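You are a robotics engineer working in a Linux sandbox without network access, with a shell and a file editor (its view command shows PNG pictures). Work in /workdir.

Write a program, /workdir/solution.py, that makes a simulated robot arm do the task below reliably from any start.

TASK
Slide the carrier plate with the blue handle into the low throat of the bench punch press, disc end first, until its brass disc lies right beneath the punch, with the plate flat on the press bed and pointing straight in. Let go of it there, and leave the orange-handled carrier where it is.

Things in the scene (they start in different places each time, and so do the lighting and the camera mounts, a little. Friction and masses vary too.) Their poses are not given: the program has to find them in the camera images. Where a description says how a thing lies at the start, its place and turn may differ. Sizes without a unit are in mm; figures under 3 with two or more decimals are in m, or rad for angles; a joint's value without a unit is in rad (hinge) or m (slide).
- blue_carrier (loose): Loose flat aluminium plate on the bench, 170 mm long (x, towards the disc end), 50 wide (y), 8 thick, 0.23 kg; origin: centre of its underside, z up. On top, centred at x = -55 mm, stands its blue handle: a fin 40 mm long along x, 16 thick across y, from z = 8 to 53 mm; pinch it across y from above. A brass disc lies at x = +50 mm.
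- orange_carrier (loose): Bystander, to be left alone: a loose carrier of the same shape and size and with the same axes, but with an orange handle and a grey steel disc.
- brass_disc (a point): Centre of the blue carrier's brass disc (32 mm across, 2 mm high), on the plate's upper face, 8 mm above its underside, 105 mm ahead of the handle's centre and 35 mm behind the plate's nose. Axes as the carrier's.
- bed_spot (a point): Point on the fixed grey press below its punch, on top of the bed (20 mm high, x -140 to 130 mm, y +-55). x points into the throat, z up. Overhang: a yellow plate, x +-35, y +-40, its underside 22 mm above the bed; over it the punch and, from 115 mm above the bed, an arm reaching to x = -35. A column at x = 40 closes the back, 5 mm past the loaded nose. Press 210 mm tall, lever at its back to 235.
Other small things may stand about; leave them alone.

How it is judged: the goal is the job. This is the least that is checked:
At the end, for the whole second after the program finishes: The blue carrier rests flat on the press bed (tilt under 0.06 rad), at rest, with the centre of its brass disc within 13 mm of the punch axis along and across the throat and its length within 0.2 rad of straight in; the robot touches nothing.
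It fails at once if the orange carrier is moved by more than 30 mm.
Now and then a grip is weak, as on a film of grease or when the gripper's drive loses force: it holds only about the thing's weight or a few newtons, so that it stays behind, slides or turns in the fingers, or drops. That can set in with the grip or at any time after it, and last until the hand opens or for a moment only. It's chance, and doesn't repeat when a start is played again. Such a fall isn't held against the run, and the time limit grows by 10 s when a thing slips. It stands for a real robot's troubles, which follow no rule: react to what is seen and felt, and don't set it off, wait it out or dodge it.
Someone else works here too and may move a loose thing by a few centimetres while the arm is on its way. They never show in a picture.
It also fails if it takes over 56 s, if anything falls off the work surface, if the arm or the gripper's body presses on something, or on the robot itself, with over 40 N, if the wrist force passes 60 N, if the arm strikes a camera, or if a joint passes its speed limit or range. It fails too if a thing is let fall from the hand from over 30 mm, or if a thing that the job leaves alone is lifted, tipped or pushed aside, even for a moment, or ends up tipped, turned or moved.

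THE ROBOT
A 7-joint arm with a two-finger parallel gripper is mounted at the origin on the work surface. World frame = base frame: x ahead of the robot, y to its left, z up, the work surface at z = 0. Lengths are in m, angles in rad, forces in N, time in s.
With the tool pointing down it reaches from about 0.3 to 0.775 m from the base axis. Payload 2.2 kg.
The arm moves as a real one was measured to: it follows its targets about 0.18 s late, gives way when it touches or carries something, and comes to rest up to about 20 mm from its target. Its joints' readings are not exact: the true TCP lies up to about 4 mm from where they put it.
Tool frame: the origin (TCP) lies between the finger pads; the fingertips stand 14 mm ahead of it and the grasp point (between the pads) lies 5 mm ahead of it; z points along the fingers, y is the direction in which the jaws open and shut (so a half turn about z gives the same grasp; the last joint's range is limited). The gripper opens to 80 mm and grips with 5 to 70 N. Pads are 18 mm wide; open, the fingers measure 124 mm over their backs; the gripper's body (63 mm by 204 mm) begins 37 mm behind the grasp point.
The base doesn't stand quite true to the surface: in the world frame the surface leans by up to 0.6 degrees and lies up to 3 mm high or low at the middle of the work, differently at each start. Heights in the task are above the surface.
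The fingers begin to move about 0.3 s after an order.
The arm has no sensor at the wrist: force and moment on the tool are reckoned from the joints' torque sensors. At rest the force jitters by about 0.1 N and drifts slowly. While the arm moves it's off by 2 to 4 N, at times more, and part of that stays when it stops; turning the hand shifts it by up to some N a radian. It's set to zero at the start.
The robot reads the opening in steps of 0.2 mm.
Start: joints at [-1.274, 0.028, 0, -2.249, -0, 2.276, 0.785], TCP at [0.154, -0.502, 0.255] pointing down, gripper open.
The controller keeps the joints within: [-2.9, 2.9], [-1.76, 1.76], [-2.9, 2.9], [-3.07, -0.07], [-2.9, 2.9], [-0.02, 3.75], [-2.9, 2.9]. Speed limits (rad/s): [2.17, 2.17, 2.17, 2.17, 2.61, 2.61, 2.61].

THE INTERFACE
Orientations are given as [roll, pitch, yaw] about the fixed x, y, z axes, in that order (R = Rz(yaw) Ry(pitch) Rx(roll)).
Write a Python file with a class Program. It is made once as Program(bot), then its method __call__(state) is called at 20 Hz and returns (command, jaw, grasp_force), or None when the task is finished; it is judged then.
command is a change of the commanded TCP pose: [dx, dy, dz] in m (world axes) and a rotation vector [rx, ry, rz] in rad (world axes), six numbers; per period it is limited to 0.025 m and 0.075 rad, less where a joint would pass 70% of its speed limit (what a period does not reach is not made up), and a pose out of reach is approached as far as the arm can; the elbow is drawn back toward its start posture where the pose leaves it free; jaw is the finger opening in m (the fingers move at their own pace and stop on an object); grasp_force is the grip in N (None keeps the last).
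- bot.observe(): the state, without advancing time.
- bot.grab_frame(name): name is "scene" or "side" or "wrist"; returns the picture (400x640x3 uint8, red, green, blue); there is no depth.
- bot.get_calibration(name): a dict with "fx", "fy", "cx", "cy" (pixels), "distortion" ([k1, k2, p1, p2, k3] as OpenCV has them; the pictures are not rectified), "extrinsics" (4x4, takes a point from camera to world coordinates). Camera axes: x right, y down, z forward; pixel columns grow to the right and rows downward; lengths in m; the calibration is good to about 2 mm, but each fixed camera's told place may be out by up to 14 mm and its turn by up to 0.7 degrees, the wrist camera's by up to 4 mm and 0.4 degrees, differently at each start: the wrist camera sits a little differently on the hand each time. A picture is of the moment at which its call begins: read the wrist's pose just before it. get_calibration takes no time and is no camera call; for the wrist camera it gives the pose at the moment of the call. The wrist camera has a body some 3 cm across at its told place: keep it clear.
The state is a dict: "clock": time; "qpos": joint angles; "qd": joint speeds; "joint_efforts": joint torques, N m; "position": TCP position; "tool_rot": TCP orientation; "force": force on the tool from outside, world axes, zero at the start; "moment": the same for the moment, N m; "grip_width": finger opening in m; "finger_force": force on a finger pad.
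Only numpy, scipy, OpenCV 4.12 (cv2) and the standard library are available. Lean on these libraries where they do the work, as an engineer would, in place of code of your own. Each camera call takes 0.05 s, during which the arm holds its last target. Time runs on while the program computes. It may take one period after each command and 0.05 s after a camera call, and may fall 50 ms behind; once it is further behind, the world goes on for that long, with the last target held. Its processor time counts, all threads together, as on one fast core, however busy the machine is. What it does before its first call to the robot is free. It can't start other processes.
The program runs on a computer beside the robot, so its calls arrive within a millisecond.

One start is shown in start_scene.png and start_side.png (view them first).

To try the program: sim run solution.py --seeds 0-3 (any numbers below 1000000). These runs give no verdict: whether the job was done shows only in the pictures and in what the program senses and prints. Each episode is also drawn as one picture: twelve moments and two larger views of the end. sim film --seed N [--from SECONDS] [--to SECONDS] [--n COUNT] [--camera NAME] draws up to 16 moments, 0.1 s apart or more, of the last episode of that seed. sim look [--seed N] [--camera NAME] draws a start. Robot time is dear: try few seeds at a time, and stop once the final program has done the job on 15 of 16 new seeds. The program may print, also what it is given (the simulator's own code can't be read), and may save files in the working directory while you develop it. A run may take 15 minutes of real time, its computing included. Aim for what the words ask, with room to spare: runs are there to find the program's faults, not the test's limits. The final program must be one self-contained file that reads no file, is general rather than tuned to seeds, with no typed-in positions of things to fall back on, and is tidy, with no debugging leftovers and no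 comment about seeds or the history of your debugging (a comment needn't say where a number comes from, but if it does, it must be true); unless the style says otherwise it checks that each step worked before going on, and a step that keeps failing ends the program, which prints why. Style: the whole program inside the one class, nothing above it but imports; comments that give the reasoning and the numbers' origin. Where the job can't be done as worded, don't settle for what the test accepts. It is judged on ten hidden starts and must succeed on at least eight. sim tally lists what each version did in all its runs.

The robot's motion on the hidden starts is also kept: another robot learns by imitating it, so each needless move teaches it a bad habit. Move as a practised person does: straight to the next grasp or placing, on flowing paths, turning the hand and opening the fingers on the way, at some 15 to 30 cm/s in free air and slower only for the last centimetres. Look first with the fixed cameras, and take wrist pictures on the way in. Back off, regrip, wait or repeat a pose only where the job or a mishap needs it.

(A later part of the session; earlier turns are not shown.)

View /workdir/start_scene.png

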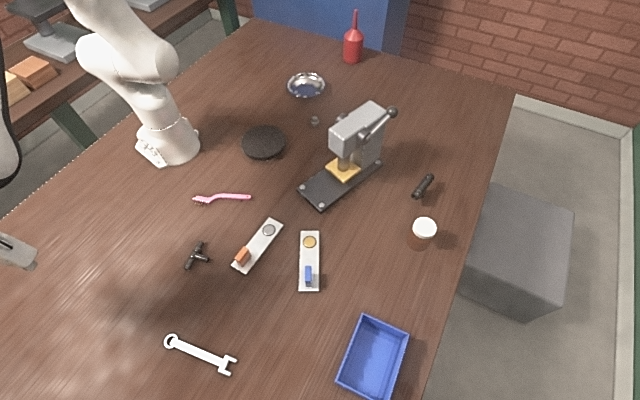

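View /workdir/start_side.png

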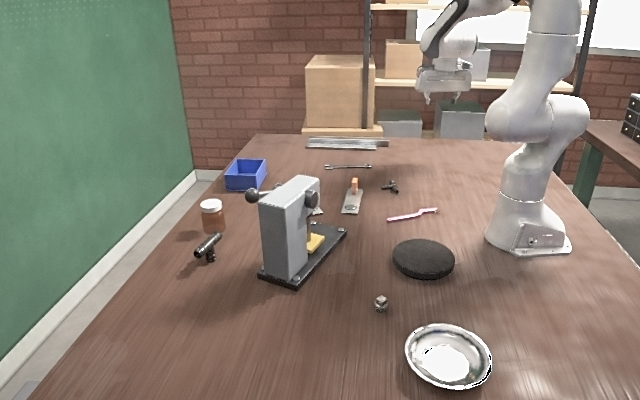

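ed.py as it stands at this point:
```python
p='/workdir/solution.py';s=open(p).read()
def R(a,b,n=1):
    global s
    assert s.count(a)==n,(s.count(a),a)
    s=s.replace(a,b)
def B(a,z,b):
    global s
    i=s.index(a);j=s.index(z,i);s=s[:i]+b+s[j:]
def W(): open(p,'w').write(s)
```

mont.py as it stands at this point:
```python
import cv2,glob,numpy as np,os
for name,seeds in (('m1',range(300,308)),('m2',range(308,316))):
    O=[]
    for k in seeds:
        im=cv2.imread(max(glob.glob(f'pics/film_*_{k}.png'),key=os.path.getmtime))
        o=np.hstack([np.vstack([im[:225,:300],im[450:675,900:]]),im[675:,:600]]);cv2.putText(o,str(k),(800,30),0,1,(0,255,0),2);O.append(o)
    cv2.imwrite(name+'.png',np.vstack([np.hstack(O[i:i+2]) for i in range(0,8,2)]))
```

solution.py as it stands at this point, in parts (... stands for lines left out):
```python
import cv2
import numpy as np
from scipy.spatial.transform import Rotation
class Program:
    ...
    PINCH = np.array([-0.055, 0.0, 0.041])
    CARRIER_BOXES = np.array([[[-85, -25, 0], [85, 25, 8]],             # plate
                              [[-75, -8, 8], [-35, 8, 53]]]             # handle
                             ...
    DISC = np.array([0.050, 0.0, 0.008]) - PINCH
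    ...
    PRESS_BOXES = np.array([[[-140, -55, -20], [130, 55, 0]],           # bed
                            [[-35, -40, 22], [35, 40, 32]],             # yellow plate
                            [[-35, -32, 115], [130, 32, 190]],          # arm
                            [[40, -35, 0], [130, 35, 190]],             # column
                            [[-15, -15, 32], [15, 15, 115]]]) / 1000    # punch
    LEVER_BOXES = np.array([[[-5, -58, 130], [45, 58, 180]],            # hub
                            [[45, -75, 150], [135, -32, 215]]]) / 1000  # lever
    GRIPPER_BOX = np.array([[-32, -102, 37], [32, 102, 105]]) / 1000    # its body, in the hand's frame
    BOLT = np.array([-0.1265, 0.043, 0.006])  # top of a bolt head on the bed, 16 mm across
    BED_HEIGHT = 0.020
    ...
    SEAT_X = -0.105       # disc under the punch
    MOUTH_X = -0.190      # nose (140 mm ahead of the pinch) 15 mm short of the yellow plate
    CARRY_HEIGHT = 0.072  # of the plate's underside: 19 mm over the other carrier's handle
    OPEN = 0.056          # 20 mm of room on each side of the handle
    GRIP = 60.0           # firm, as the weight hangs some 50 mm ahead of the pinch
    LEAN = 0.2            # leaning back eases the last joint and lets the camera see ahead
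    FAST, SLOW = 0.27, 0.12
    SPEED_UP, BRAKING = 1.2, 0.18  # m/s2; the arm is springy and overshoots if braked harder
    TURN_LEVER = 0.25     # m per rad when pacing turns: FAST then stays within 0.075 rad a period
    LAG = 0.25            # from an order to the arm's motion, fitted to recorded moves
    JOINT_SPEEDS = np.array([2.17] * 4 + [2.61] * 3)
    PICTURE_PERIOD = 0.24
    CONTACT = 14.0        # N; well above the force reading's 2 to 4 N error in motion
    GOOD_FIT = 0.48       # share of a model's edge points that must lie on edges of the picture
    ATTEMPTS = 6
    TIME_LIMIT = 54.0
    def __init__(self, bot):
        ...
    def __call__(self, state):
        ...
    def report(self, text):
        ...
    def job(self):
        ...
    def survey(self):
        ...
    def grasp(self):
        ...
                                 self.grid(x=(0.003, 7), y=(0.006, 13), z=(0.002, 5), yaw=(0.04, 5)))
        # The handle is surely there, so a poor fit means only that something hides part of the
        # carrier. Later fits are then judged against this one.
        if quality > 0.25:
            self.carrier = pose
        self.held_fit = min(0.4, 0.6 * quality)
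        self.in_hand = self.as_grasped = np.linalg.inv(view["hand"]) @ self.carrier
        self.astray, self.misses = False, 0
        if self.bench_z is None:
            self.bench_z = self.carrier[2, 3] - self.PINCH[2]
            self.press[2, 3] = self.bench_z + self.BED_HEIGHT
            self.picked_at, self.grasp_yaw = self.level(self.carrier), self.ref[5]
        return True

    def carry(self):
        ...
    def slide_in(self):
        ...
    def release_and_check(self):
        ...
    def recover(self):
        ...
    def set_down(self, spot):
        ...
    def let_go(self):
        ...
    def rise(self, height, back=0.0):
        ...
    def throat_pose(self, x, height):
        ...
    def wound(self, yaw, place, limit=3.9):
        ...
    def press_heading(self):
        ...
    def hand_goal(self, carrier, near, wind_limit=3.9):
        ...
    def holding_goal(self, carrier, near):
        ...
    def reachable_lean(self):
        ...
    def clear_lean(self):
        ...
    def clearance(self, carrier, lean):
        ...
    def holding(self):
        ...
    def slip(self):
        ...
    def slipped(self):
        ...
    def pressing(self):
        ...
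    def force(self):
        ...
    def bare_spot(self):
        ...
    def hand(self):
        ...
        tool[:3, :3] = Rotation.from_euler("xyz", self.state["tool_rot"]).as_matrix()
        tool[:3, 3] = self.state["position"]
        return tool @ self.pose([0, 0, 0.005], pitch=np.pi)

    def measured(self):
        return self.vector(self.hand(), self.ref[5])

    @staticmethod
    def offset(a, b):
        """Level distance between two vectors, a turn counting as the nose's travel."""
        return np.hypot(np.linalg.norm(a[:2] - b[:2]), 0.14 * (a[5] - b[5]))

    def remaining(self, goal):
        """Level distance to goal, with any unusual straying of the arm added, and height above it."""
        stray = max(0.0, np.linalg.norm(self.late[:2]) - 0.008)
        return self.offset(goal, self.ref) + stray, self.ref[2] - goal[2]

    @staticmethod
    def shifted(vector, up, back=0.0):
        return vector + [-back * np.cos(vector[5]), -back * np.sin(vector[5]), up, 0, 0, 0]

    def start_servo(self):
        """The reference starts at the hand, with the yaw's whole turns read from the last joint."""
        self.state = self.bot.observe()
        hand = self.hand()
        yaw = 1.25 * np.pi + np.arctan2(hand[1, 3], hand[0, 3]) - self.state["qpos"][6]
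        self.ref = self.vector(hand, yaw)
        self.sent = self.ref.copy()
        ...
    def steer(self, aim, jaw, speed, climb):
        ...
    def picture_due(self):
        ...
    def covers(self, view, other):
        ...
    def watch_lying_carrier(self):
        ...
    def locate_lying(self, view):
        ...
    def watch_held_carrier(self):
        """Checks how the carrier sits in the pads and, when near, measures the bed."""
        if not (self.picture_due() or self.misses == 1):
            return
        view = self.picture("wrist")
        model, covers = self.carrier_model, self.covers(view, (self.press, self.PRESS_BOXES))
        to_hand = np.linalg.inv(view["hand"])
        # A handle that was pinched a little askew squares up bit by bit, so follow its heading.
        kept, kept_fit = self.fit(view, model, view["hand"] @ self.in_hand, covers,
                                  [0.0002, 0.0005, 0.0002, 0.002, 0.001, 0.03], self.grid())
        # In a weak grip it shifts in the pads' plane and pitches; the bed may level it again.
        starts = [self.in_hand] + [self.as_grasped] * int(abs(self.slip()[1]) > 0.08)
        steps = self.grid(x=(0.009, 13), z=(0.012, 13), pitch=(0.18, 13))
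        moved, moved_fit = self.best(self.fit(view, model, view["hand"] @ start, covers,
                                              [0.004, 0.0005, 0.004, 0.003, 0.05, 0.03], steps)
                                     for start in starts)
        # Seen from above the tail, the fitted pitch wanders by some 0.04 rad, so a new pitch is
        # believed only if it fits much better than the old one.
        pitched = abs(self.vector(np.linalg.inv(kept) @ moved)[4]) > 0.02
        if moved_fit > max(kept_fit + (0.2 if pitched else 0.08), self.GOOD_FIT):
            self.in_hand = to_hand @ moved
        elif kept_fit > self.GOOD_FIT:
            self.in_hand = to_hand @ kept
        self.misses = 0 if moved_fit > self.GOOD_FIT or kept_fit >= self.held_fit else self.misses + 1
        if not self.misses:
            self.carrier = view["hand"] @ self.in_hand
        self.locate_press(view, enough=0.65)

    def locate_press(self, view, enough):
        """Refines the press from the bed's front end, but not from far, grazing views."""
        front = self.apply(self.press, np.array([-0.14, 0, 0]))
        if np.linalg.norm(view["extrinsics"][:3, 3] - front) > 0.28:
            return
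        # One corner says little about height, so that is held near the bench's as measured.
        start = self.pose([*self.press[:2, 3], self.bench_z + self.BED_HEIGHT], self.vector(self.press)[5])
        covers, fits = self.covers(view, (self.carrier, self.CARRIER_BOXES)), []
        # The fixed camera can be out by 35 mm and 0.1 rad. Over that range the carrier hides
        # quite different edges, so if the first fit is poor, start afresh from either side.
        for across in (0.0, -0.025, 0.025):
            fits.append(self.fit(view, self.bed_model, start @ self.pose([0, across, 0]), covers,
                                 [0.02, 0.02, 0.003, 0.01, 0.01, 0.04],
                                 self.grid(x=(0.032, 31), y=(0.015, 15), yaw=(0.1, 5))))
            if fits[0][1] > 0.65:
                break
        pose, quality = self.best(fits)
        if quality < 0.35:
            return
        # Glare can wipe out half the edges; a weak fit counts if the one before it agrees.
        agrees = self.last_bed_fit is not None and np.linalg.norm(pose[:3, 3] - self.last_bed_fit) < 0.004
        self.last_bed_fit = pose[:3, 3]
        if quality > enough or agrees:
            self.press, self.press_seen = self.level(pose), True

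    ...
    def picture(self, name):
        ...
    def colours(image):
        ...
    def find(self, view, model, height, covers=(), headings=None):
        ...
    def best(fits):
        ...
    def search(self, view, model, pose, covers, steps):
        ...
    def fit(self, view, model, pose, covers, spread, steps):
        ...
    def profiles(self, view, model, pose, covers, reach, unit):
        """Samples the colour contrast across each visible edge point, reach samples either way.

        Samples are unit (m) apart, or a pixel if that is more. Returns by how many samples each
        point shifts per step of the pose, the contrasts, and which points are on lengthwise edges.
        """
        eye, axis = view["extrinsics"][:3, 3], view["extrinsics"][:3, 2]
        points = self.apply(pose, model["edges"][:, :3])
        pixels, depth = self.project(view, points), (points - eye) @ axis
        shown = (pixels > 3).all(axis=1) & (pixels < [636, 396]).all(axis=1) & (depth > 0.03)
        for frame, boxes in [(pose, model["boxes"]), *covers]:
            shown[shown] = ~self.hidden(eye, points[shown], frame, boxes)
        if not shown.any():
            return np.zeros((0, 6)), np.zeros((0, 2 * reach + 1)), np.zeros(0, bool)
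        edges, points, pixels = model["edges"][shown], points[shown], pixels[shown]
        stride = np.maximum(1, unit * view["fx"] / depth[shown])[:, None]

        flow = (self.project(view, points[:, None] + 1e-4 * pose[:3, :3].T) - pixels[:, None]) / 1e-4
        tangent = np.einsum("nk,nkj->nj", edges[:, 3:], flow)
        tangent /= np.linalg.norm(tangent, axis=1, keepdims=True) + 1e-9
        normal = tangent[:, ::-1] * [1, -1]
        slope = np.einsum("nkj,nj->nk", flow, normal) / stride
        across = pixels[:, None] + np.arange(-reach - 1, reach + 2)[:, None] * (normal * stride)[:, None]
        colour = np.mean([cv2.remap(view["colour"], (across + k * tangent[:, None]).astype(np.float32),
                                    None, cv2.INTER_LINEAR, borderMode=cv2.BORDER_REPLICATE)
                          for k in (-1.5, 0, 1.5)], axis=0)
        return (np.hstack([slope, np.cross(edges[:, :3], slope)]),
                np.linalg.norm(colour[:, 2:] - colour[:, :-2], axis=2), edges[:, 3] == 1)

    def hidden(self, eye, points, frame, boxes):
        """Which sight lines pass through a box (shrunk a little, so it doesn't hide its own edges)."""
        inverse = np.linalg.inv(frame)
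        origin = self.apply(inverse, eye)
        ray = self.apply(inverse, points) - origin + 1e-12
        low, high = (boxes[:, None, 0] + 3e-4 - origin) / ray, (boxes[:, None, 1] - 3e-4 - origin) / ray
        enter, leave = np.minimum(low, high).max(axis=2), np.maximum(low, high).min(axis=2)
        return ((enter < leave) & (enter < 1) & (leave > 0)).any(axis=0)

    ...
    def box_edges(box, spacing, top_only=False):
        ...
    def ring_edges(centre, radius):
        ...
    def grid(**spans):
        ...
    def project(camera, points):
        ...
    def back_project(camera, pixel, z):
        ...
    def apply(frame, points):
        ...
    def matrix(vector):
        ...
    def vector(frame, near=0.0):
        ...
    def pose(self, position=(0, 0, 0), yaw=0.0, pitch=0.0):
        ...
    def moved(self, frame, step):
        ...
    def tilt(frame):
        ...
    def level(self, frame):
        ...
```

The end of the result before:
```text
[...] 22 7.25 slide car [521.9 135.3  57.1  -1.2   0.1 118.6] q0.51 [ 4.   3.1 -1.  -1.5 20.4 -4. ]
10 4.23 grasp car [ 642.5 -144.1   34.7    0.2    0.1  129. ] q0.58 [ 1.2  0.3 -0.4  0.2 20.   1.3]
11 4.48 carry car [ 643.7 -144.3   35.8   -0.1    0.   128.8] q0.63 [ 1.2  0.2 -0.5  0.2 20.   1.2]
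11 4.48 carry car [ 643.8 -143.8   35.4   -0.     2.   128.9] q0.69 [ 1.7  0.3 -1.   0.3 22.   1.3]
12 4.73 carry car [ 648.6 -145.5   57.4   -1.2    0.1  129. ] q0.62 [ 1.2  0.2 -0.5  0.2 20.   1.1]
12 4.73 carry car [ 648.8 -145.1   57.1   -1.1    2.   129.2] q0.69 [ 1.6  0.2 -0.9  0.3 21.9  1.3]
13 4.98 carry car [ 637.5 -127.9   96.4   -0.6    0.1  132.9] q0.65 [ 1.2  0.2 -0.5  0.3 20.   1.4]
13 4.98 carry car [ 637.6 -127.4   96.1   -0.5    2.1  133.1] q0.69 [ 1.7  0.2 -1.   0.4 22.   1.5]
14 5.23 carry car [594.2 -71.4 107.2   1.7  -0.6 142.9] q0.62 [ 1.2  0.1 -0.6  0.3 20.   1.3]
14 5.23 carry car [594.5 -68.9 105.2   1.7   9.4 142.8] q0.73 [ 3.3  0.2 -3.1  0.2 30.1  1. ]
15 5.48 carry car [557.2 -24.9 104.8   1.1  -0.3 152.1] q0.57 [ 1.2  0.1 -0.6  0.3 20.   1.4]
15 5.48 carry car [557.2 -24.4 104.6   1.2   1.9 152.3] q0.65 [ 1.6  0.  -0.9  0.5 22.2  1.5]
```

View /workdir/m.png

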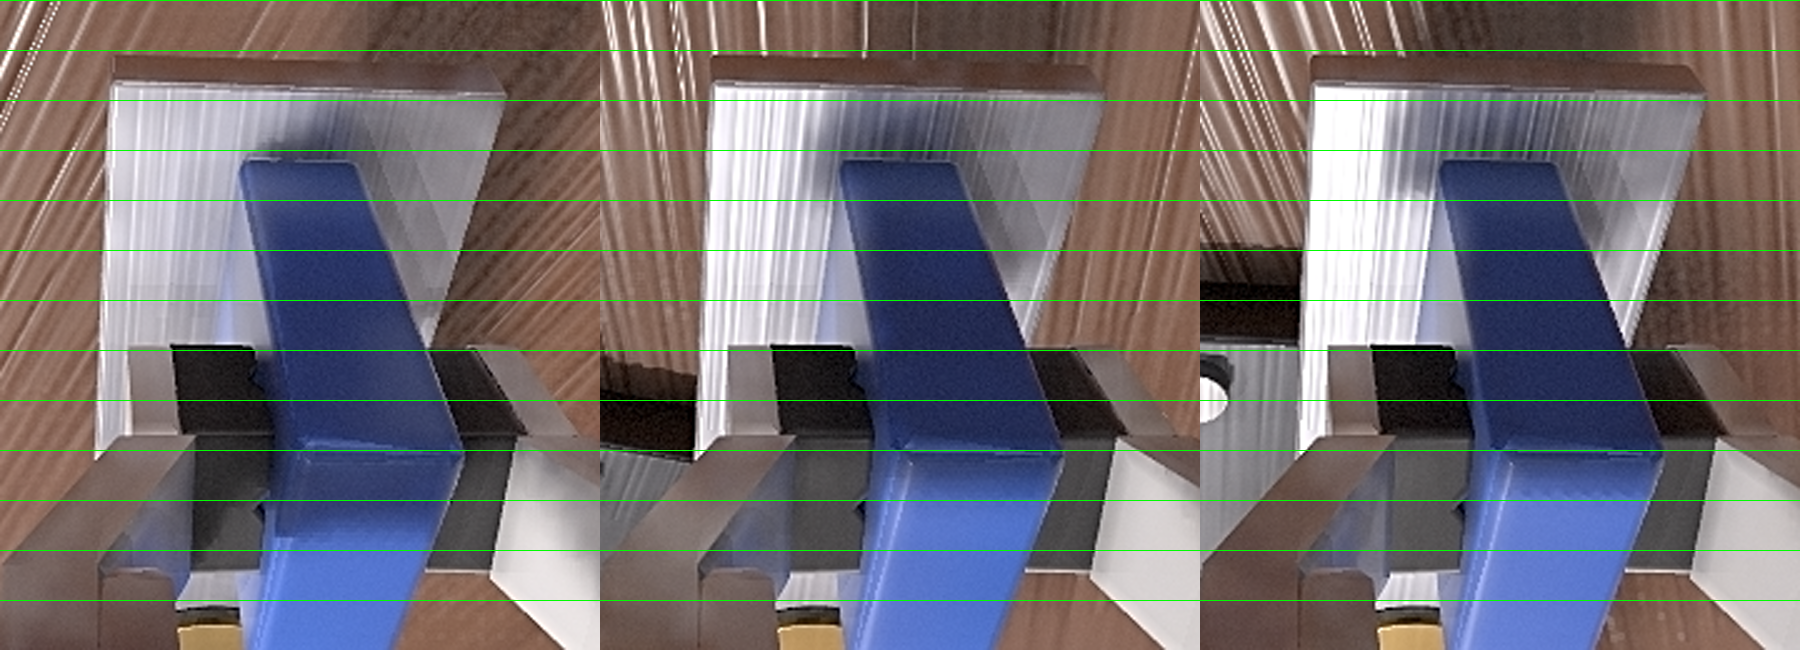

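```bash
cd /workdir && sim film --seed 315 --from 8.4 --to 12.2 --n 16 --camera wrist; cp solution.py v300.py; cat > t25.py <<'E'
import pickle,glob,numpy as np,solution,cv2
s=solution.Program(None);off=s.grid(x=(6,7),y=(6,7))[:,:2];inv=np.linalg.inv
def patches(v,pose,pts):
    px=s.project(v,s.apply(pose,pts))[:,None]+off
    c=cv2.remap(v['colour'],px.astype(np.float32),None,cv2.INTER_LINEAR,borderMode=cv2.BORDER_REPLICATE);c-=c.mean(1,keepdims=True)
    return c/(np.linalg.norm(c,axis=(1,2),keepdims=True)+.3)
for f in sorted(glob.glob('data/r_*.pkl')):
    log,views,fits=pickle.load(open(f,'rb'));V=lambda k:dict(views[k],colour=s.colours(views[k]['image']));L=[]
    ks=sorted({x[0] for x in fits if x[6] in('carry','slide_in')});prev=-9
    for k in ks:
        if k!=prev+1:
            g=[x for x in fits if x[0]==k-1 and x[1]=='car'][-1];v=V(k-1);P=g[4];pts=s.carrier_model['edges'][:,:3];W=s.apply(P,pts);px=s.project(v,W)
            ok=(px>6).all(1)&(px<[634,394]).all(1)
            for fr,b in [(P,s.CARRIER_BOXES),*g[3]]: ok&=~s.hidden(v['extrinsics'][:3,3],W,fr,b)
            pts=pts[ok];ref=patches(v,P,pts);G=inv(v['hand'])@P;L.append('|')
        prev=k;F=[x for x in fits if x[0]==k and x[1]=='car'];v=V(k)
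        if len(F)<2: continue
        kept=F[0];mv=max(F[1:],key=lambda x:x[5]);dp=s.vector(inv(kept[4])@mv[4])[4]
        if abs(dp)>.02 and mv[5]>kept[5]+.08:
            a,b=[(patches(v,x[4],pts)*ref).sum()/len(ref) for x in(kept,mv)]
            L.append('%.1f:p%+.2f dq%.2f %.2f>%.2f%s;'%(v['t'],dp,mv[5]-kept[5],a,b,'*' if b>a else ''))
    print(f[7:-4],*L[:14])
E
python3 t25.py
```

View /workdir/pics/part_5_315.png

```text
picture: /workdir/pics/part_5_315.png
325_349 |
354_144 | 5.7:p+0.06 dq0.14 0.63>0.60;
398_222 | 4.1:p+0.15 dq0.26 0.40>0.68*; | 7.1:p+0.18 dq0.33 0.24>0.28*; |
409_45 | 6.5:p+0.02 dq0.09 0.65>0.64; 8.5:p+0.02 dq0.10 0.59>0.59*;
423_149 |
428_178 |
443_88 |
473_360 | 3.5:p+0.09 dq0.09 0.73>0.64; 4.0:p+0.08 dq0.12 0.71>0.66; 5.0:p+0.09 dq0.09 0.71>0.63; 5.8:p+0.17 dq0.28 0.16>0.37*; 6.1:p-0.13 dq0.13 0.05>0.04; 6.4:p-0.12 dq0.16 0.05>0.08*; | 10.1:p+0.02 dq0.16 0.70>0.68; 11.1:p+0.07 dq0.11 0.60>0.57; 11.6:p+0.06 dq0.09 0.55>0.52;
489_187 |
490_187 |
491_191 |
500_265 |
506_196 | 5.5:p+0.17 dq0.12 0.65>0.57; 5.8:p+0.16 dq0.08 0.65>0.57; 6.5:p+0.18 dq0.09 0.60>0.51;
535_228 | 5.2:p+0.07 dq0.09 0.62>0.60; 5.5:p+0.07 dq0.16 0.61>0.60; 5.8:p+0.06 dq0.17 0.61>0.59; 6.0:p+0.06 dq0.20 0.61>0.60; 6.2:p+0.07 dq0.19 0.61>0.60;
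542_161 | 7.8:p+0.05 dq0.12 0.53>0.54*; 8.1:p+0.05 dq0.15 0.54>0.55*; 8.3:p+0.06 dq0.15 0.55>0.54;
557_246 | 6.1:p+0.07 dq0.09 0.63>0.62;
566_169 | 4.4:p+0.06 dq0.08 0.60>0.58; 4.6:p+0.06 dq0.08 0.59>0.57; 4.9:p+0.17 dq0.31 0.34>0.55*; | 7.7:p+0.06 dq0.30 0.50>0.59*; 8.9:p+0.02 dq0.11 0.58>0.58;
571_83 | 5.2:p+0.08 dq0.14 0.63>0.59; 5.9:p+0.06 dq0.12 0.59>0.58; 6.2:p+0.07 dq0.12 0.60>0.58; 6.9:p+0.07 dq0.15 0.62>0.61; 7.2:p+0.07 dq0.15 0.60>0.59; 7.4:p+0.06 dq0.15 0.53>0.53; 7.7:p+0.06 dq0.12 0.50>0.50; 7.9:p+0.06 dq0.12 0.49>0.49;
583_283 | 5.3:p+0.07 dq0.08 0.57>0.54; 6.0:p+0.07 dq0.11 0.64>0.60; 6.3:p+0.07 dq0.09 0.63>0.59; 6.5:p+0.07 dq0.12 0.64>0.60; 7.3:p+0.11 dq0.11 0.01>0.02*; |
587_81 | 5.9:p+0.15 dq0.12 0.11>0.18*; | 9.4:p+0.04 dq0.13 0.70>0.70; 9.7:p+0.08 dq0.20 0.61>0.69*; 11.9:p+0.03 dq0.12 0.54>0.54; 12.2:p+0.03 dq0.12 0.54>0.54*;
591_35 | 7.1:p-0.03 dq0.18 0.63>0.58;
594_26 | 12.1:p+0.04 dq0.12 0.56>0.57*; 12.3:p+0.04 dq0.14 0.55>0.56*; 12.6:p+0.02 dq0.32 0.53>0.55*;
613_46 | 4.8:p+0.02 dq0.08 0.70>0.61; 5.3:p+0.08 dq0.15 0.67>0.59;
620_175 | 6.0:p+0.21 dq0.48 0.44>0.63*; | 11.7:p-0.03 dq0.13 0.65>0.64;
621_96 | 5.2:p+0.08 dq0.14 0.72>0.65; 5.7:p+0.09 dq0.10 0.66>0.60;
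628_151 | 5.2:p+0.10 dq0.10 0.64>0.59; 6.0:p+0.02 dq0.12 0.64>0.63;
652_215 | | 12.2:p+0.04 dq0.10 0.48>0.46; 12.4:p+0.03 dq0.15 0.48>0.45;
655_114 | 5.1:p+0.08 dq0.22 0.62>0.58; 6.1:p-0.02 dq0.12 0.49>0.50*;
719_280 | |
734_121 | 5.1:p+0.06 dq0.19 0.45>0.43; 5.4:p+0.04 dq0.15 0.44>0.42; 5.9:p+0.04 dq0.15 0.41>0.40;
```

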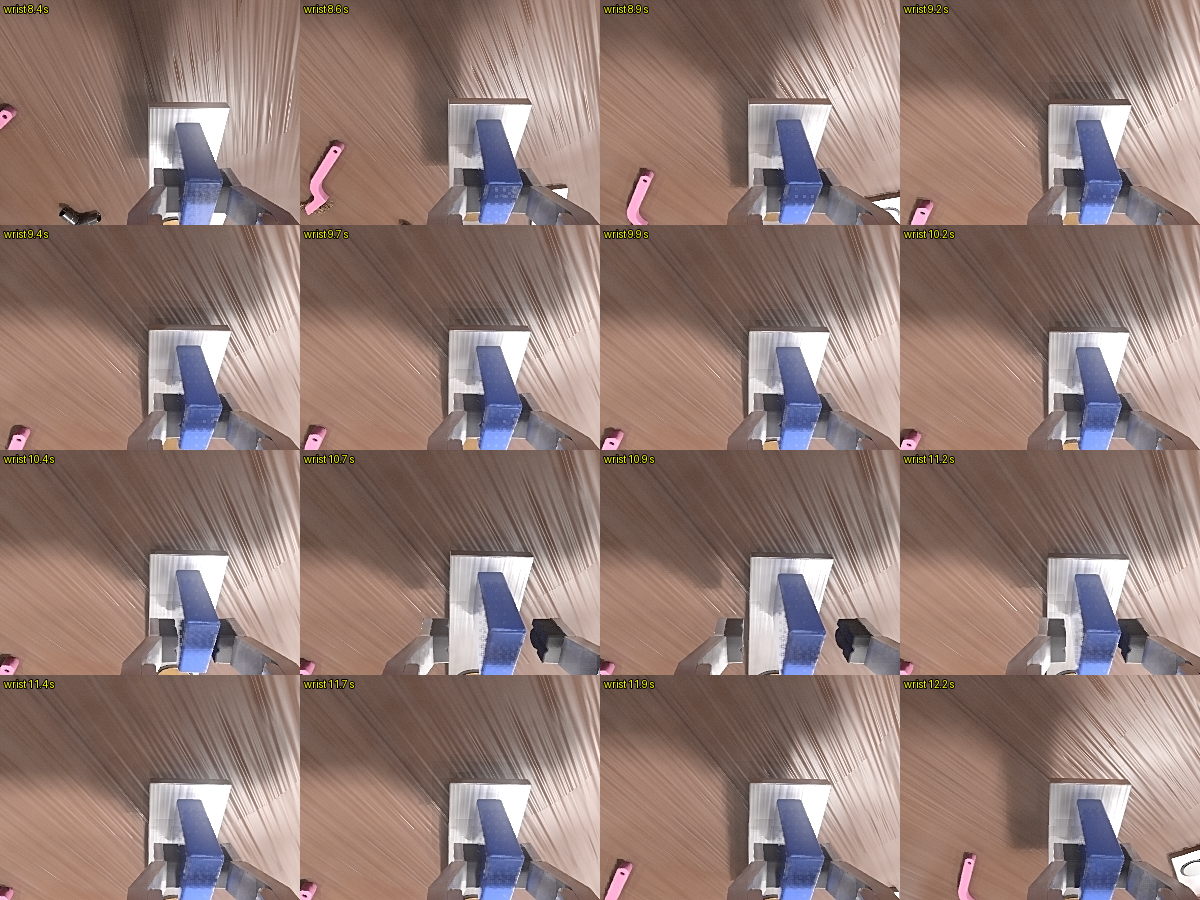

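```bash
cd /workdir && cat > e9.py <<'E'
from ed import *
R("""        self.astray, self.misses = False, 0
""","""        self.grasp_view, self.astray, self.misses = view, False, 0
""")
B("        # Seen from above the tail, the fitted pitch","            self.in_hand = to_hand @ moved","""        # Seen from above the tail, the fitted pitch can be out by over 0.1 rad, so a new pitch is
        # believed only if the picture has changed that way since the grasp.
        pitched = abs(self.vector(np.linalg.inv(kept) @ moved)[4]) > 0.02
        if (moved_fit > max(kept_fit + 0.08, self.GOOD_FIT)
                and (not pitched or self.likeness(view, moved) > 1.1 * self.likeness(view, kept))):
""")
R("""    def locate_press(self, view, enough):""","""    def likeness(self, view, pose):
        \"\"\"Correlation of patches on the carrier's edges at that pose with those at the grasp.\"\"\"
        first, points = self.grasp_view, self.carrier_model["edges"][:, :3]
        grasped = first["hand"] @ self.as_grasped
        covers = self.covers(first, (grasped, self.CARRIER_BOXES))
        points = points[self.shown(first, self.apply(grasped, points), covers)]
        around = self.grid(x=(6, 7), y=(6, 7))[:, :2]   # pixels
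        patches = []
        for picture, frame in ((first, grasped), (view, pose)):
            patch = self.sample(picture, self.project(picture, self.apply(frame, points))[:, None] + around)
            patch -= patch.mean(axis=1, keepdims=True)
            patches.append(patch / (np.linalg.norm(patch, axis=(1, 2), keepdims=True) + 0.3))
        return np.sum(patches[0] * patches[1]) / len(points)

    def locate_press(self, view, enough):""")
B("""        eye, axis = view["extrinsics"][:3, 3]""","""        if not shown.any():""","""        points = self.apply(pose, model["edges"][:, :3])
        shown = self.shown(view, points, [(pose, model["boxes"]), *covers])
""")
B("""        edges, points, pixels = model""","""
        flow = ""","""        edges, points = model["edges"][shown], points[shown]
        pixels = self.project(view, points)
        stride = np.maximum(1, unit * view["fx"] / self.depth(view, points))[:, None]
""")
B("""        colour = np.mean([cv2.remap""","""        return (np.hstack([slope""","""        colour = np.mean([self.sample(view, across + k * tangent[:, None]) for k in (-1.5, 0, 1.5)], axis=0)
""")
R("""    def hidden(self, eye""","""    @staticmethod
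    def sample(view, pixels):
        return cv2.remap(view["colour"], pixels.astype(np.float32), None, cv2.INTER_LINEAR,
                         borderMode=cv2.BORDER_REPLICATE)

    def shown(self, view, points, covers):
        \"\"\"Which points are in the picture and not behind a cover.\"\"\"
        pixels = self.project(view, points)
        shown = ((pixels > 3) & (pixels < [636, 396])).all(axis=1) & (self.depth(view, points) > 0.03)
        for frame, boxes in covers:
            shown[shown] = ~self.hidden(view["extrinsics"][:3, 3], points[shown], frame, boxes)
        return shown

    def hidden(self, eye""")
R("""    @staticmethod
    def back_project""","""    @staticmethod
    def depth(camera, points):
        return (points - camera["extrinsics"][:3, 3]) @ camera["extrinsics"][:3, 2]

    @staticmethod
    def back_project""")
W()
E
python3 e9.py; awk 'length>110' solution.py; sim tally --help | head -20
cat > t26.py <<'E'
import pickle,glob,numpy as np,solution,v300
inv=np.linalg.inv
for f in sorted(glob.glob('data/r_*.pkl')):
  log,views,fits=pickle.load(open(f,'rb'));out=[]
  for M in (v300,solution):
    s=M.Program(None);s.locate_press=lambda *a,**k:None;s.picture_due=lambda:True;V=lambda k:dict(views[k],colour=s.colours(views[k]['image']));prev=-9;L=[]
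    for k in sorted({x[0] for x in fits if x[6] in('carry','slide_in')}):
        if k!=prev+1:
            g=[x for x in fits if x[0]==k-1 and x[1]=='car'][-1];s.grasp_view=V(k-1);s.in_hand=s.as_grasped=inv(views[k-1]['hand'])@g[4];s.misses=0;s.held_fit=min(.4,.6*g[5]);s.press=g[3][1][0];L.append([0,None])
        prev=k;s.picture=lambda n:V(k);s.watch_held_carrier();L[-1][0]=max(L[-1][0],round(float(abs(s.slip()[1])),2))
        if s.slipped() and L[-1][1] is None: L[-1][1]=round(views[k]['t'],2)
    out.append(L)
  print(f[7:-4].ljust(8),*out)
E
python3 t26.py
```

```text
usage: sim tally [-h] [program]

positional arguments:
  program

options:
  -h, --help  show this help message and exit
325_349  [[0, None]] [[0, None]]
354_144  [[0, None]] [[0, None]]
398_222  [[0.15, 4.12], [0.02, None], [0, None]] [[0.15, 4.12], [0.02, None], [0, None]]
409_45   [[0.02, None]] [[0.02, None]]
423_149  [[0, None]] [[0, None]]
428_178  [[0.01, None]] [[0.01, None]]
443_88   [[0.01, None]] [[0.01, None]]
473_360  [[0, 5.89], [0, None]] [[0, 5.89], [0, None]]
489_187  [[0, None]] [[0, None]]
490_187  [[0.01, None]] [[0.01, None]]
491_191  [[0, None]] [[0, None]]
500_265  [[0, None]] [[0, None]]
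506_196  [[0, None]] [[0, None]]
535_228  [[0, None]] [[0, None]]
542_161  [[0, None]] [[0, None]]
557_246  [[0, None]] [[0, None]]
566_169  [[0.16, 4.88], [0.05, None]] [[0.16, 4.88], [0.02, None]]
571_83   [[0, None]] [[0, None]]
583_283  [[0.05, 6.83], [0, None]] [[0, 6.83], [0, None]]
587_81   [[0, 6.04], [0.08, None]] [[0, 6.04], [0.08, None]]
591_35   [[0.01, None]] [[0.01, None]]
594_26   [[0.04, None]] [[0, None]]
613_46   [[0.01, None]] [[0.01, None]]
620_175  [[0.21, 6.02], [0.02, None]] [[0.21, 6.02], [0.02, None]]
621_96   [[0, None]] [[0, None]]
628_151  [[0, None]] [[0, None]]
652_215  [[0.04, 6.15], [0.02, None]] [[0, 6.15], [0.02, None]]
655_114  [[0.08, None]] [[0, None]]
719_280  [[0, 6.07], [0, None]] [[0, 6.07], [0, None]]
734_121  [[0.01, None]] [[0.01, None]]
```

```bash
cd /workdir && sim run solution.py --seeds 400-407 | grep -v "drawn\|printed"; sim tally | tail -1
```

```text
seed 400: ran (9.93 s, 0.18 s of it while the program computed)
  peaks (forces smoothed over 0.04 s; joint_speed as a share of its limit): {'wrist_N': 5.11, 'joint_speed': 0.43}
      8.6 s  disc +0.3 mm along and -3.0 mm across from the punch, turned -0.001 rad
seed 401: ran (11.03 s, 0.18 s of it while the program computed)
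  peaks (forces smoothed over 0.04 s; joint_speed as a share of its limit): {'wrist_N': 3.76, 'joint_speed': 0.49}; upsets: ['blue_carrier was moved 19 mm at 2.1 s']
      9.7 s  disc -0.9 mm along and -3.6 mm across from the punch, turned -0.025 rad
seed 402: ran (11.3 s, 0.2 s of it while the program computed)
  peaks (forces smoothed over 0.04 s; joint_speed as a share of its limit): {'wrist_N': 3.44, 'joint_speed': 0.45}; upsets: ['blue_carrier was moved 20 mm at 1.6 s']
     10.0 s  disc -0.7 mm along and -0.6 mm across from the punch, turned +0.021 rad
seed 403: ran (10.04 s, 0.14 s of it while the program computed)
  peaks (forces smoothed over 0.04 s; joint_speed as a share of its limit): {'wrist_N': 3.4, 'joint_speed': 0.5}; upsets: ['blue_carrier was moved 28 mm at 1.8 s']
      8.7 s  disc -0.2 mm along and -1.6 mm across from the punch, turned +0.011 rad
seed 404: ran (15.17 s, 0.17 s of it while the program computed)
  peaks (forces smoothed over 0.04 s; joint_speed as a share of its limit): {'wrist_N': 3.3, 'joint_speed': 0.64}; upsets: ['blue_carrier was moved 27 mm at 3.7 s']
     13.9 s  disc -0.0 mm along and -1.0 mm across from the punch, turned -0.005 rad
seed 405: ran (10.13 s, 0.28 s of it while the program computed)
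  peaks (forces smoothed over 0.04 s; joint_speed as a share of its limit): {'wrist_N': 5.01, 'joint_speed': 0.32}
      8.8 s  disc -1.4 mm along and -2.9 mm across from the punch, turned +0.004 rad
seed 406: ran (10.7 s, 0.25 s of it while the program computed)
  peaks (forces smoothed over 0.04 s; joint_speed as a share of its limit): {'wrist_N': 4.37, 'joint_speed': 0.41}
      9.4 s  disc -3.0 mm along and -5.1 mm across from the punch, turned -0.017 rad
seed 407: ran (9.83 s, 0.18 s of it while the program computed)
  peaks (forces smoothed over 0.04 s; joint_speed as a share of its limit): {'wrist_N': 4.68, 'joint_speed': 0.37}
      8.5 s  disc +0.1 mm along and -1.8 mm across from the punch, turned +0.002 rad
8 run
version 16, solution.py as it stands: 8 runs, on seeds 400-407; peak wrist force 5 N, highest fall 0 mm, largest shift of a thing to be left alone 0 mm
```

```bash
cd /workdir && sim run solution.py --seeds 408-415 | grep -v "drawn\|printed"; sim tally | tail -1; sed -i 's/range(300,308)/range(400,408)/;s/range(308,316)/range(408,416)/' mont.py; python3 mont.py
```

View /workdir/m1.png

View /workdir/m2.png

```text
seed 408: ran (10.48 s, 0.18 s of it while the program computed)
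  peaks (forces smoothed over 0.04 s; joint_speed as a share of its limit): {'wrist_N': 3.73, 'joint_speed': 0.64}; upsets: ['blue_carrier was moved 26 mm at 2.0 s']
      9.2 s  disc +0.4 mm along and -0.0 mm across from the punch, turned +0.006 rad
seed 409: ran (9.78 s, 0.18 s of it while the program computed)
  peaks (forces smoothed over 0.04 s; joint_speed as a share of its limit): {'wrist_N': 3.58, 'joint_speed': 0.28}
      8.5 s  disc -0.3 mm along and -1.4 mm across from the punch, turned +0.002 rad
seed 410: ran (14.61 s, 0.11 s of it while the program computed)
  peaks (forces smoothed over 0.04 s; joint_speed as a share of its limit): {'wrist_N': 4.18, 'joint_speed': 0.58}
     13.3 s  disc -2.4 mm along and -5.1 mm across from the punch, turned -0.028 rad
seed 411: ran (10.28 s, 0.23 s of it while the program computed)
  peaks (forces smoothed over 0.04 s; joint_speed as a share of its limit): {'wrist_N': 4.84, 'joint_speed': 0.29}; upsets: ['blue_carrier was moved 29 mm at 2.2 s']
      9.0 s  disc -0.9 mm along and -2.3 mm across from the punch, turned -0.006 rad
seed 412: ran (11.25 s, 0.2 s of it while the program computed)
  peaks (forces smoothed over 0.04 s; joint_speed as a share of its limit): {'wrist_N': 3.84, 'joint_speed': 0.67}
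      9.9 s  disc -0.7 mm along and -3.1 mm across from the punch, turned -0.004 rad
seed 413: ran (10.99 s, 0.19 s of it while the program computed)
  peaks (forces smoothed over 0.04 s; joint_speed as a share of its limit): {'wrist_N': 3.82, 'joint_speed': 0.54}; upsets: ['blue_carrier was moved 29 mm at 2.2 s']
      9.7 s  disc +0.5 mm along and -3.1 mm across from the punch, turned -0.002 rad
seed 414: ran (9.76 s, 0.16 s of it while the program computed)
  peaks (forces smoothed over 0.04 s; joint_speed as a share of its limit): {'wrist_N': 6.08, 'joint_speed': 0.59}
      8.5 s  disc -0.8 mm along and -1.9 mm across from the punch, turned +0.003 rad
seed 415: ran (10.72 s, 0.22 s of it while the program computed)
  peaks (forces smoothed over 0.04 s; joint_speed as a share of its limit): {'wrist_N': 6.7, 'joint_speed': 0.36}
      9.4 s  disc +1.0 mm along and -5.8 mm across from the punch, turned -0.015 rad
8 run
version 16, solution.py as it stands: 16 runs, on seeds 400-415; peak wrist force 7 N, highest fall 0 mm, largest shift of a thing to be left alone 0 mm
```

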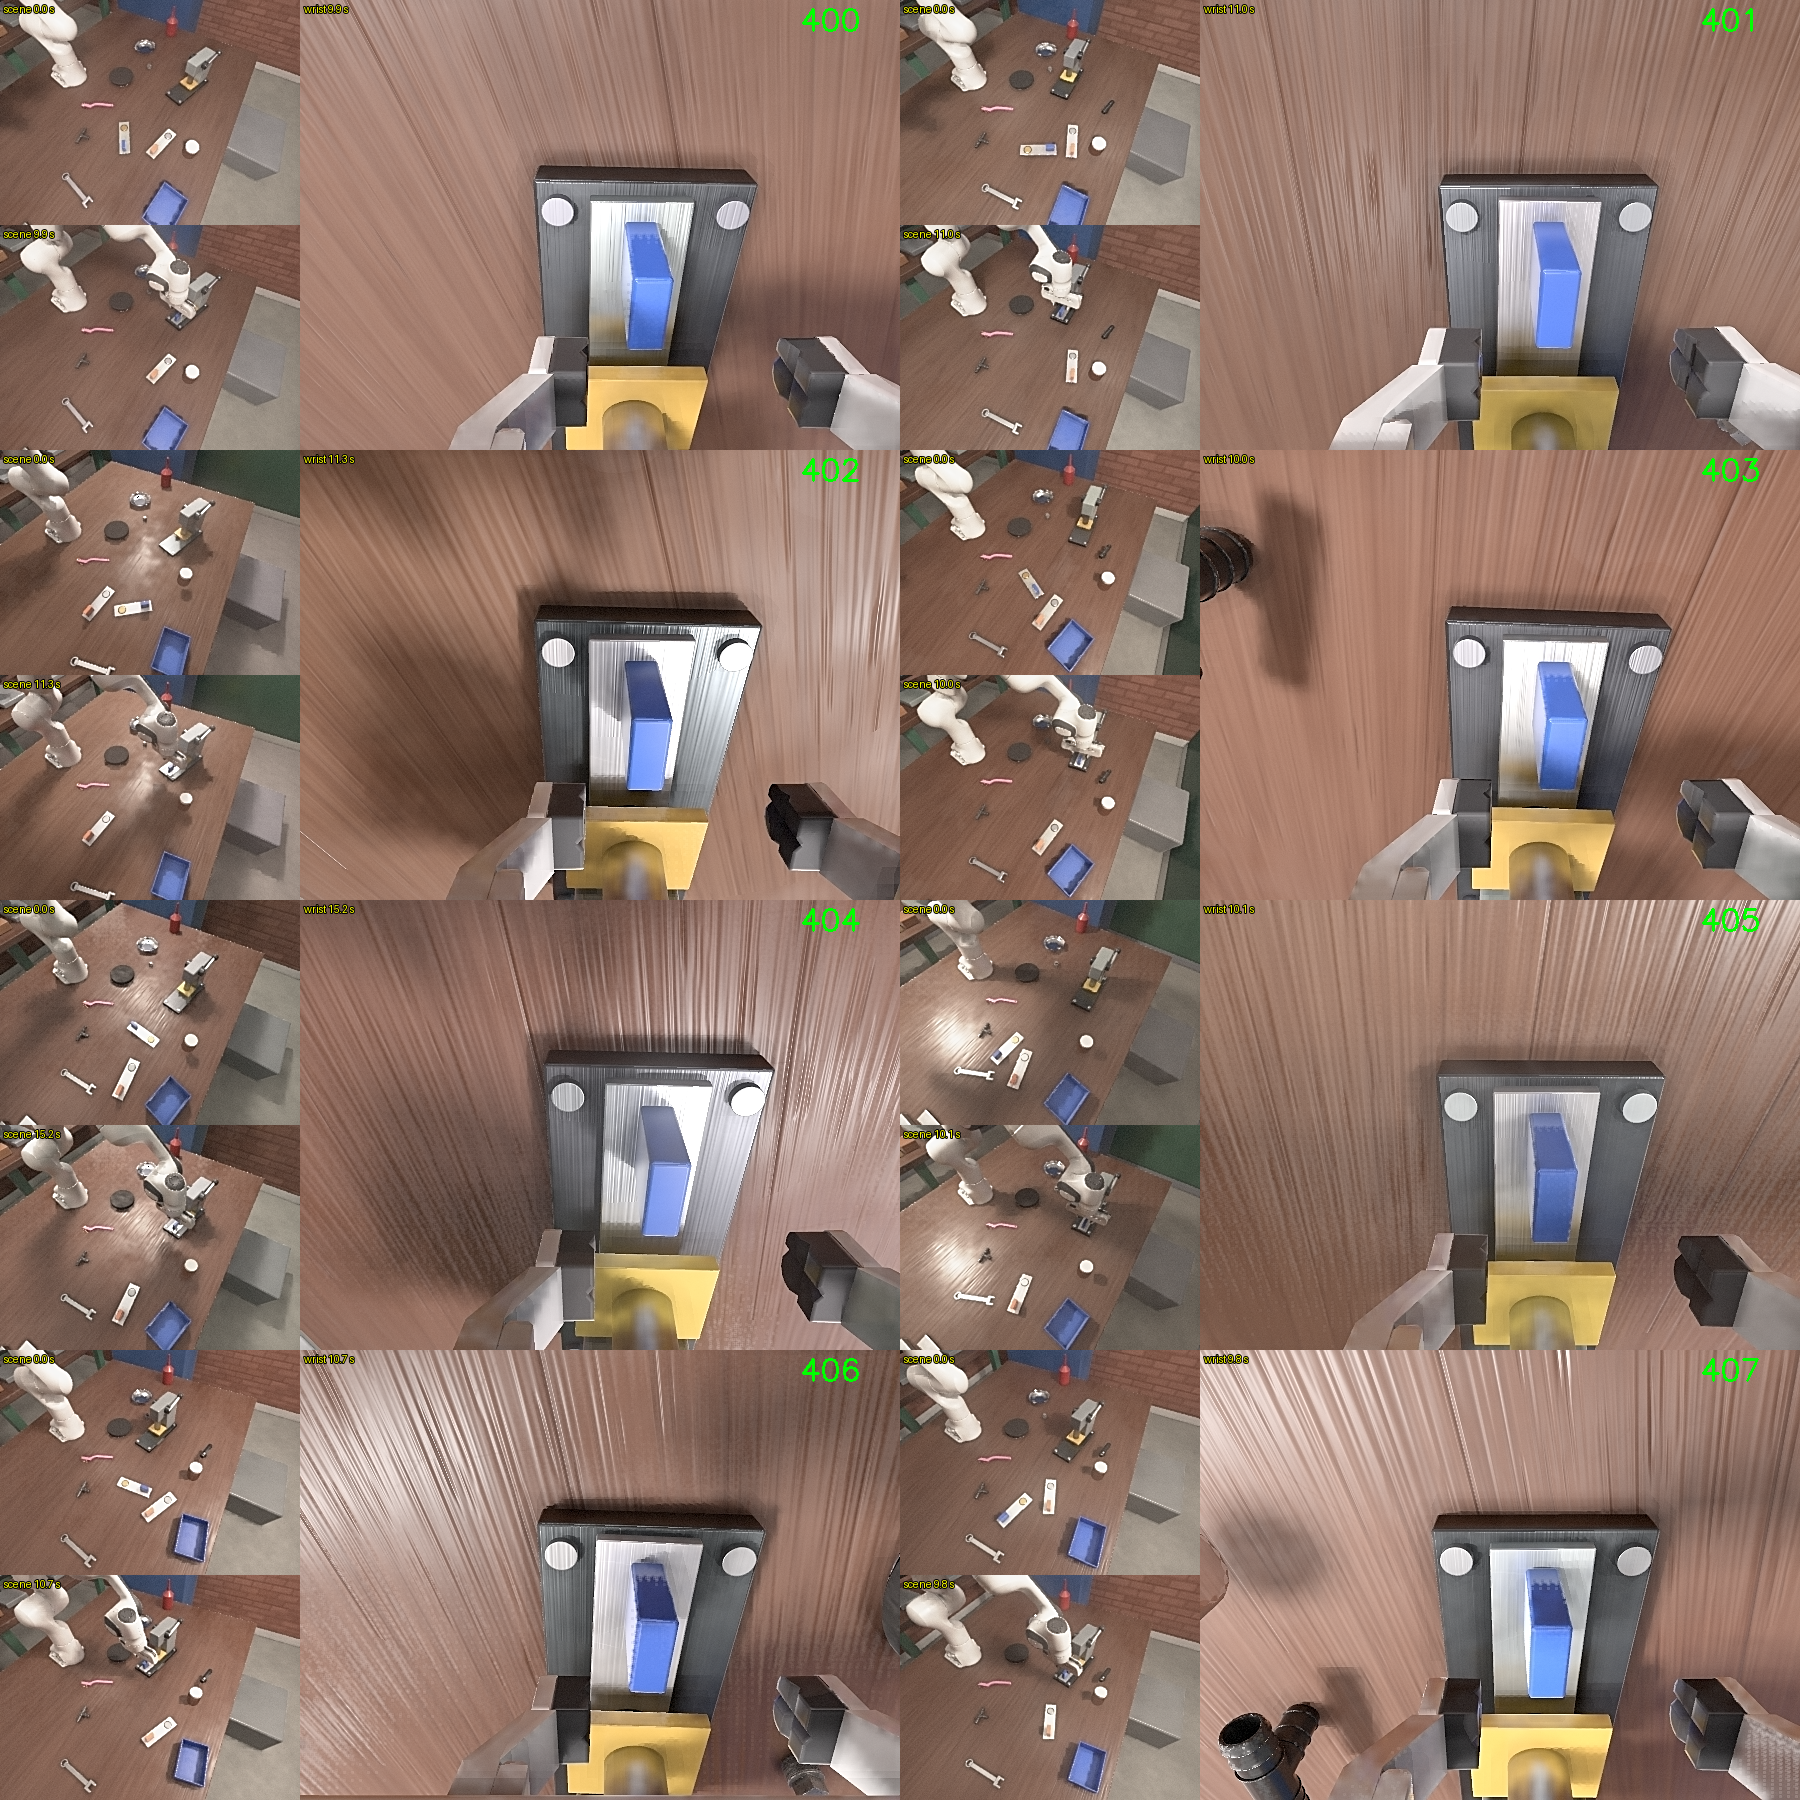

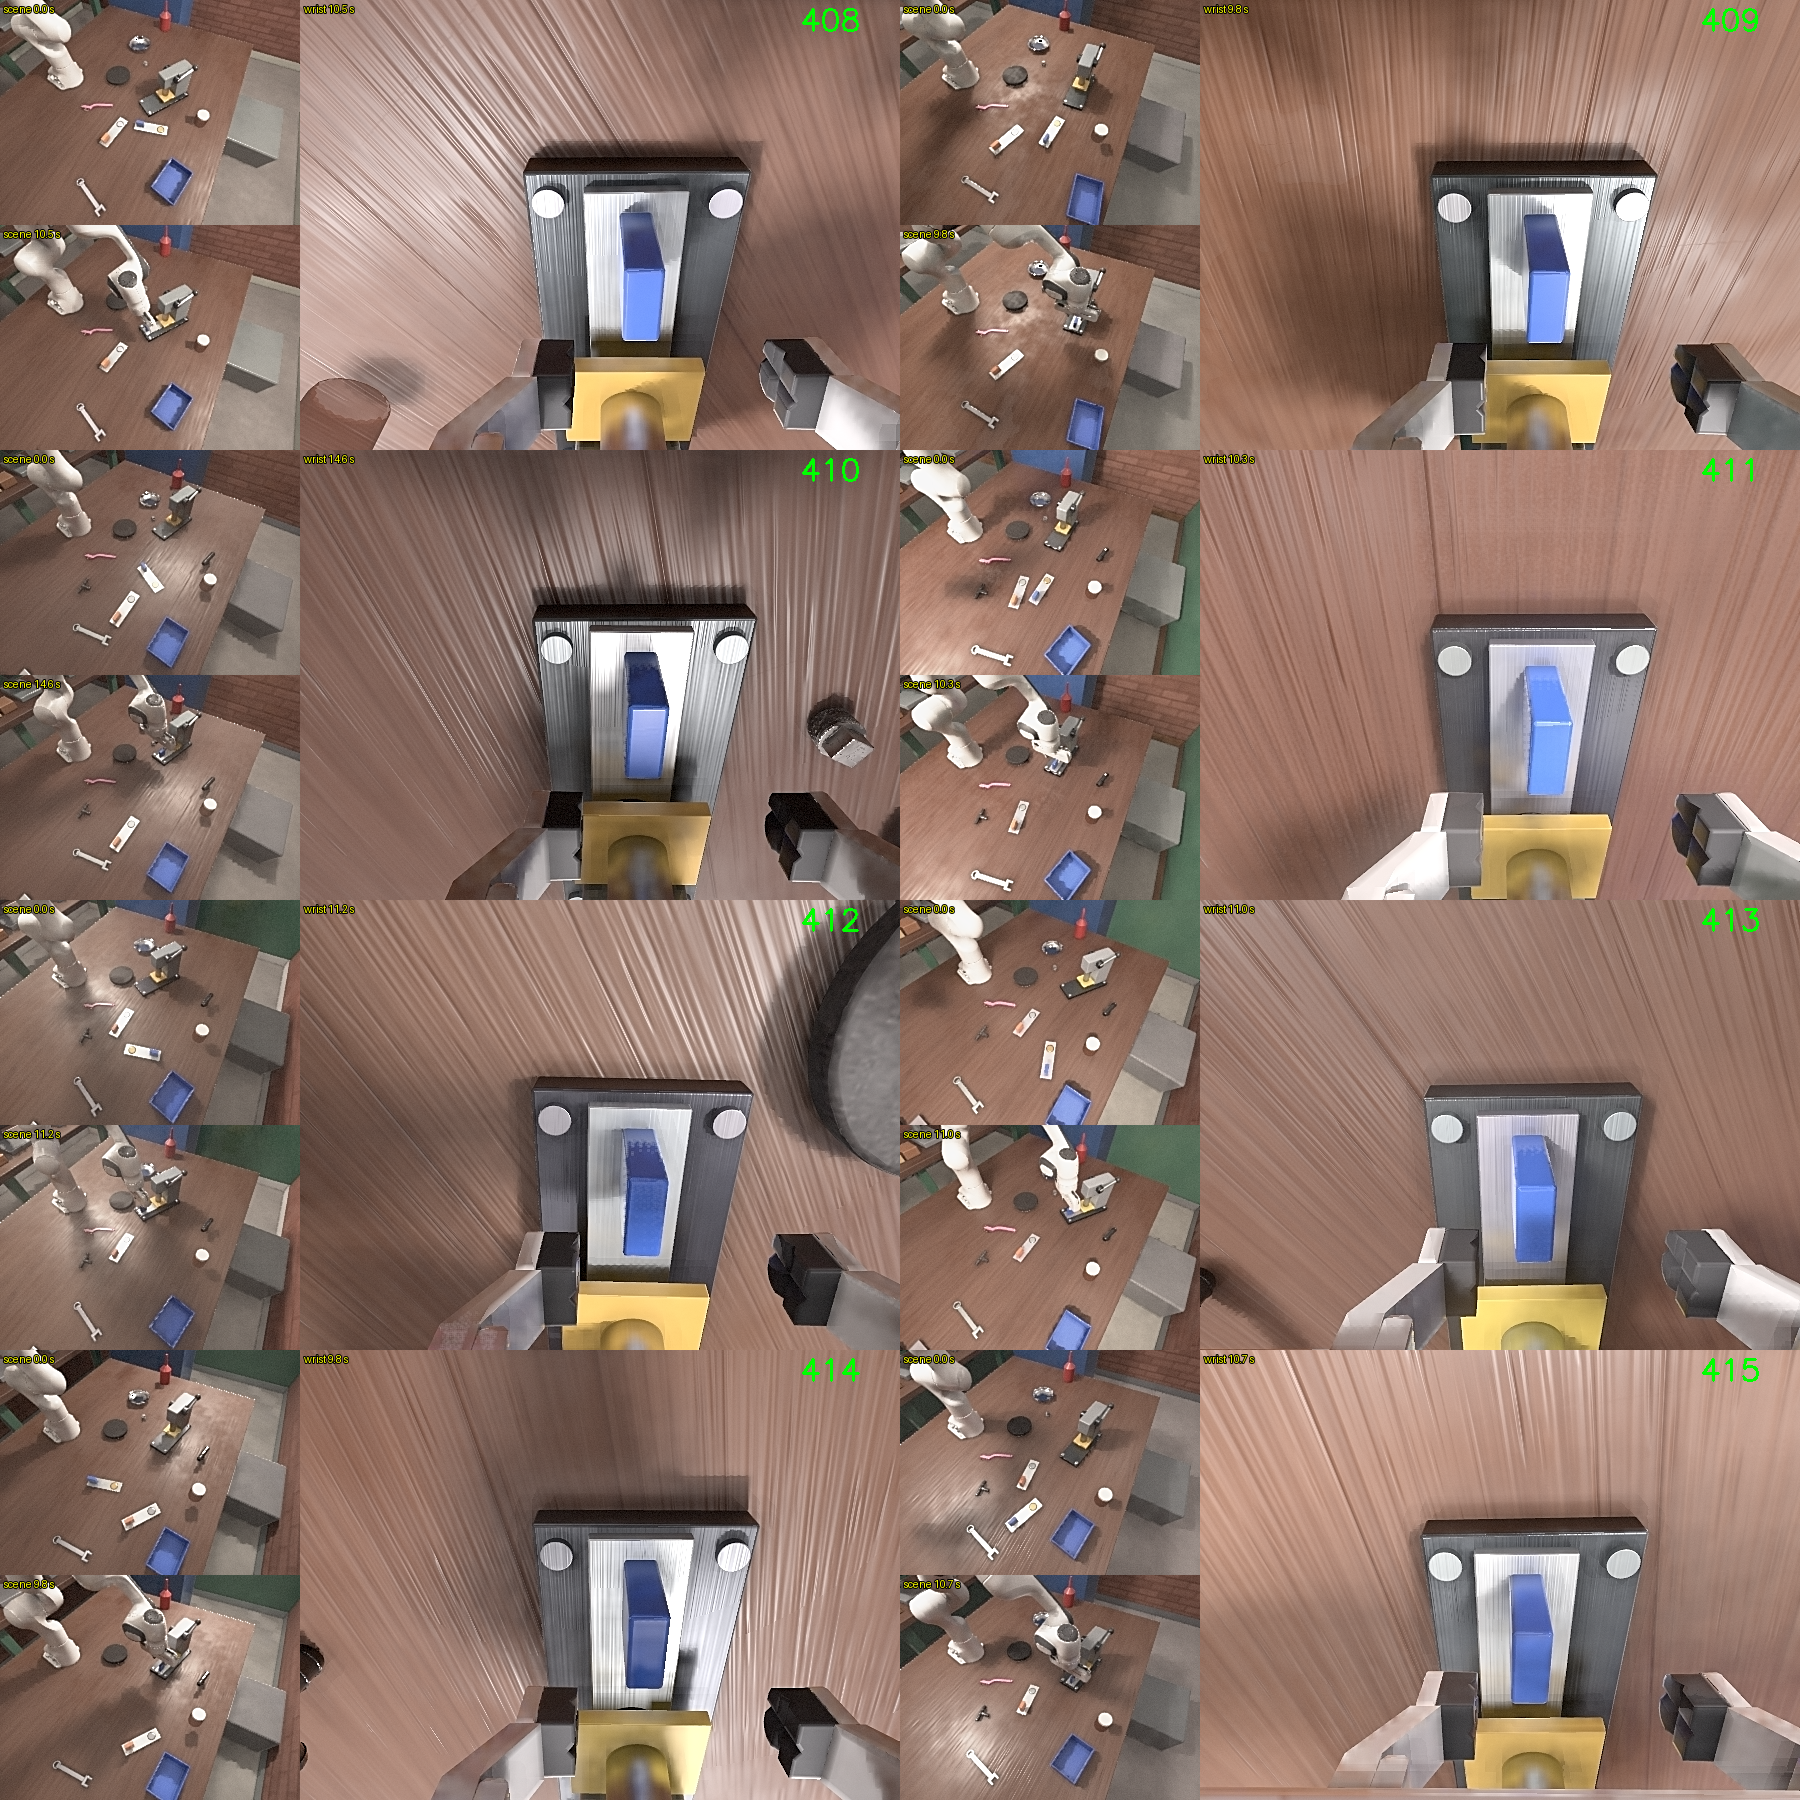

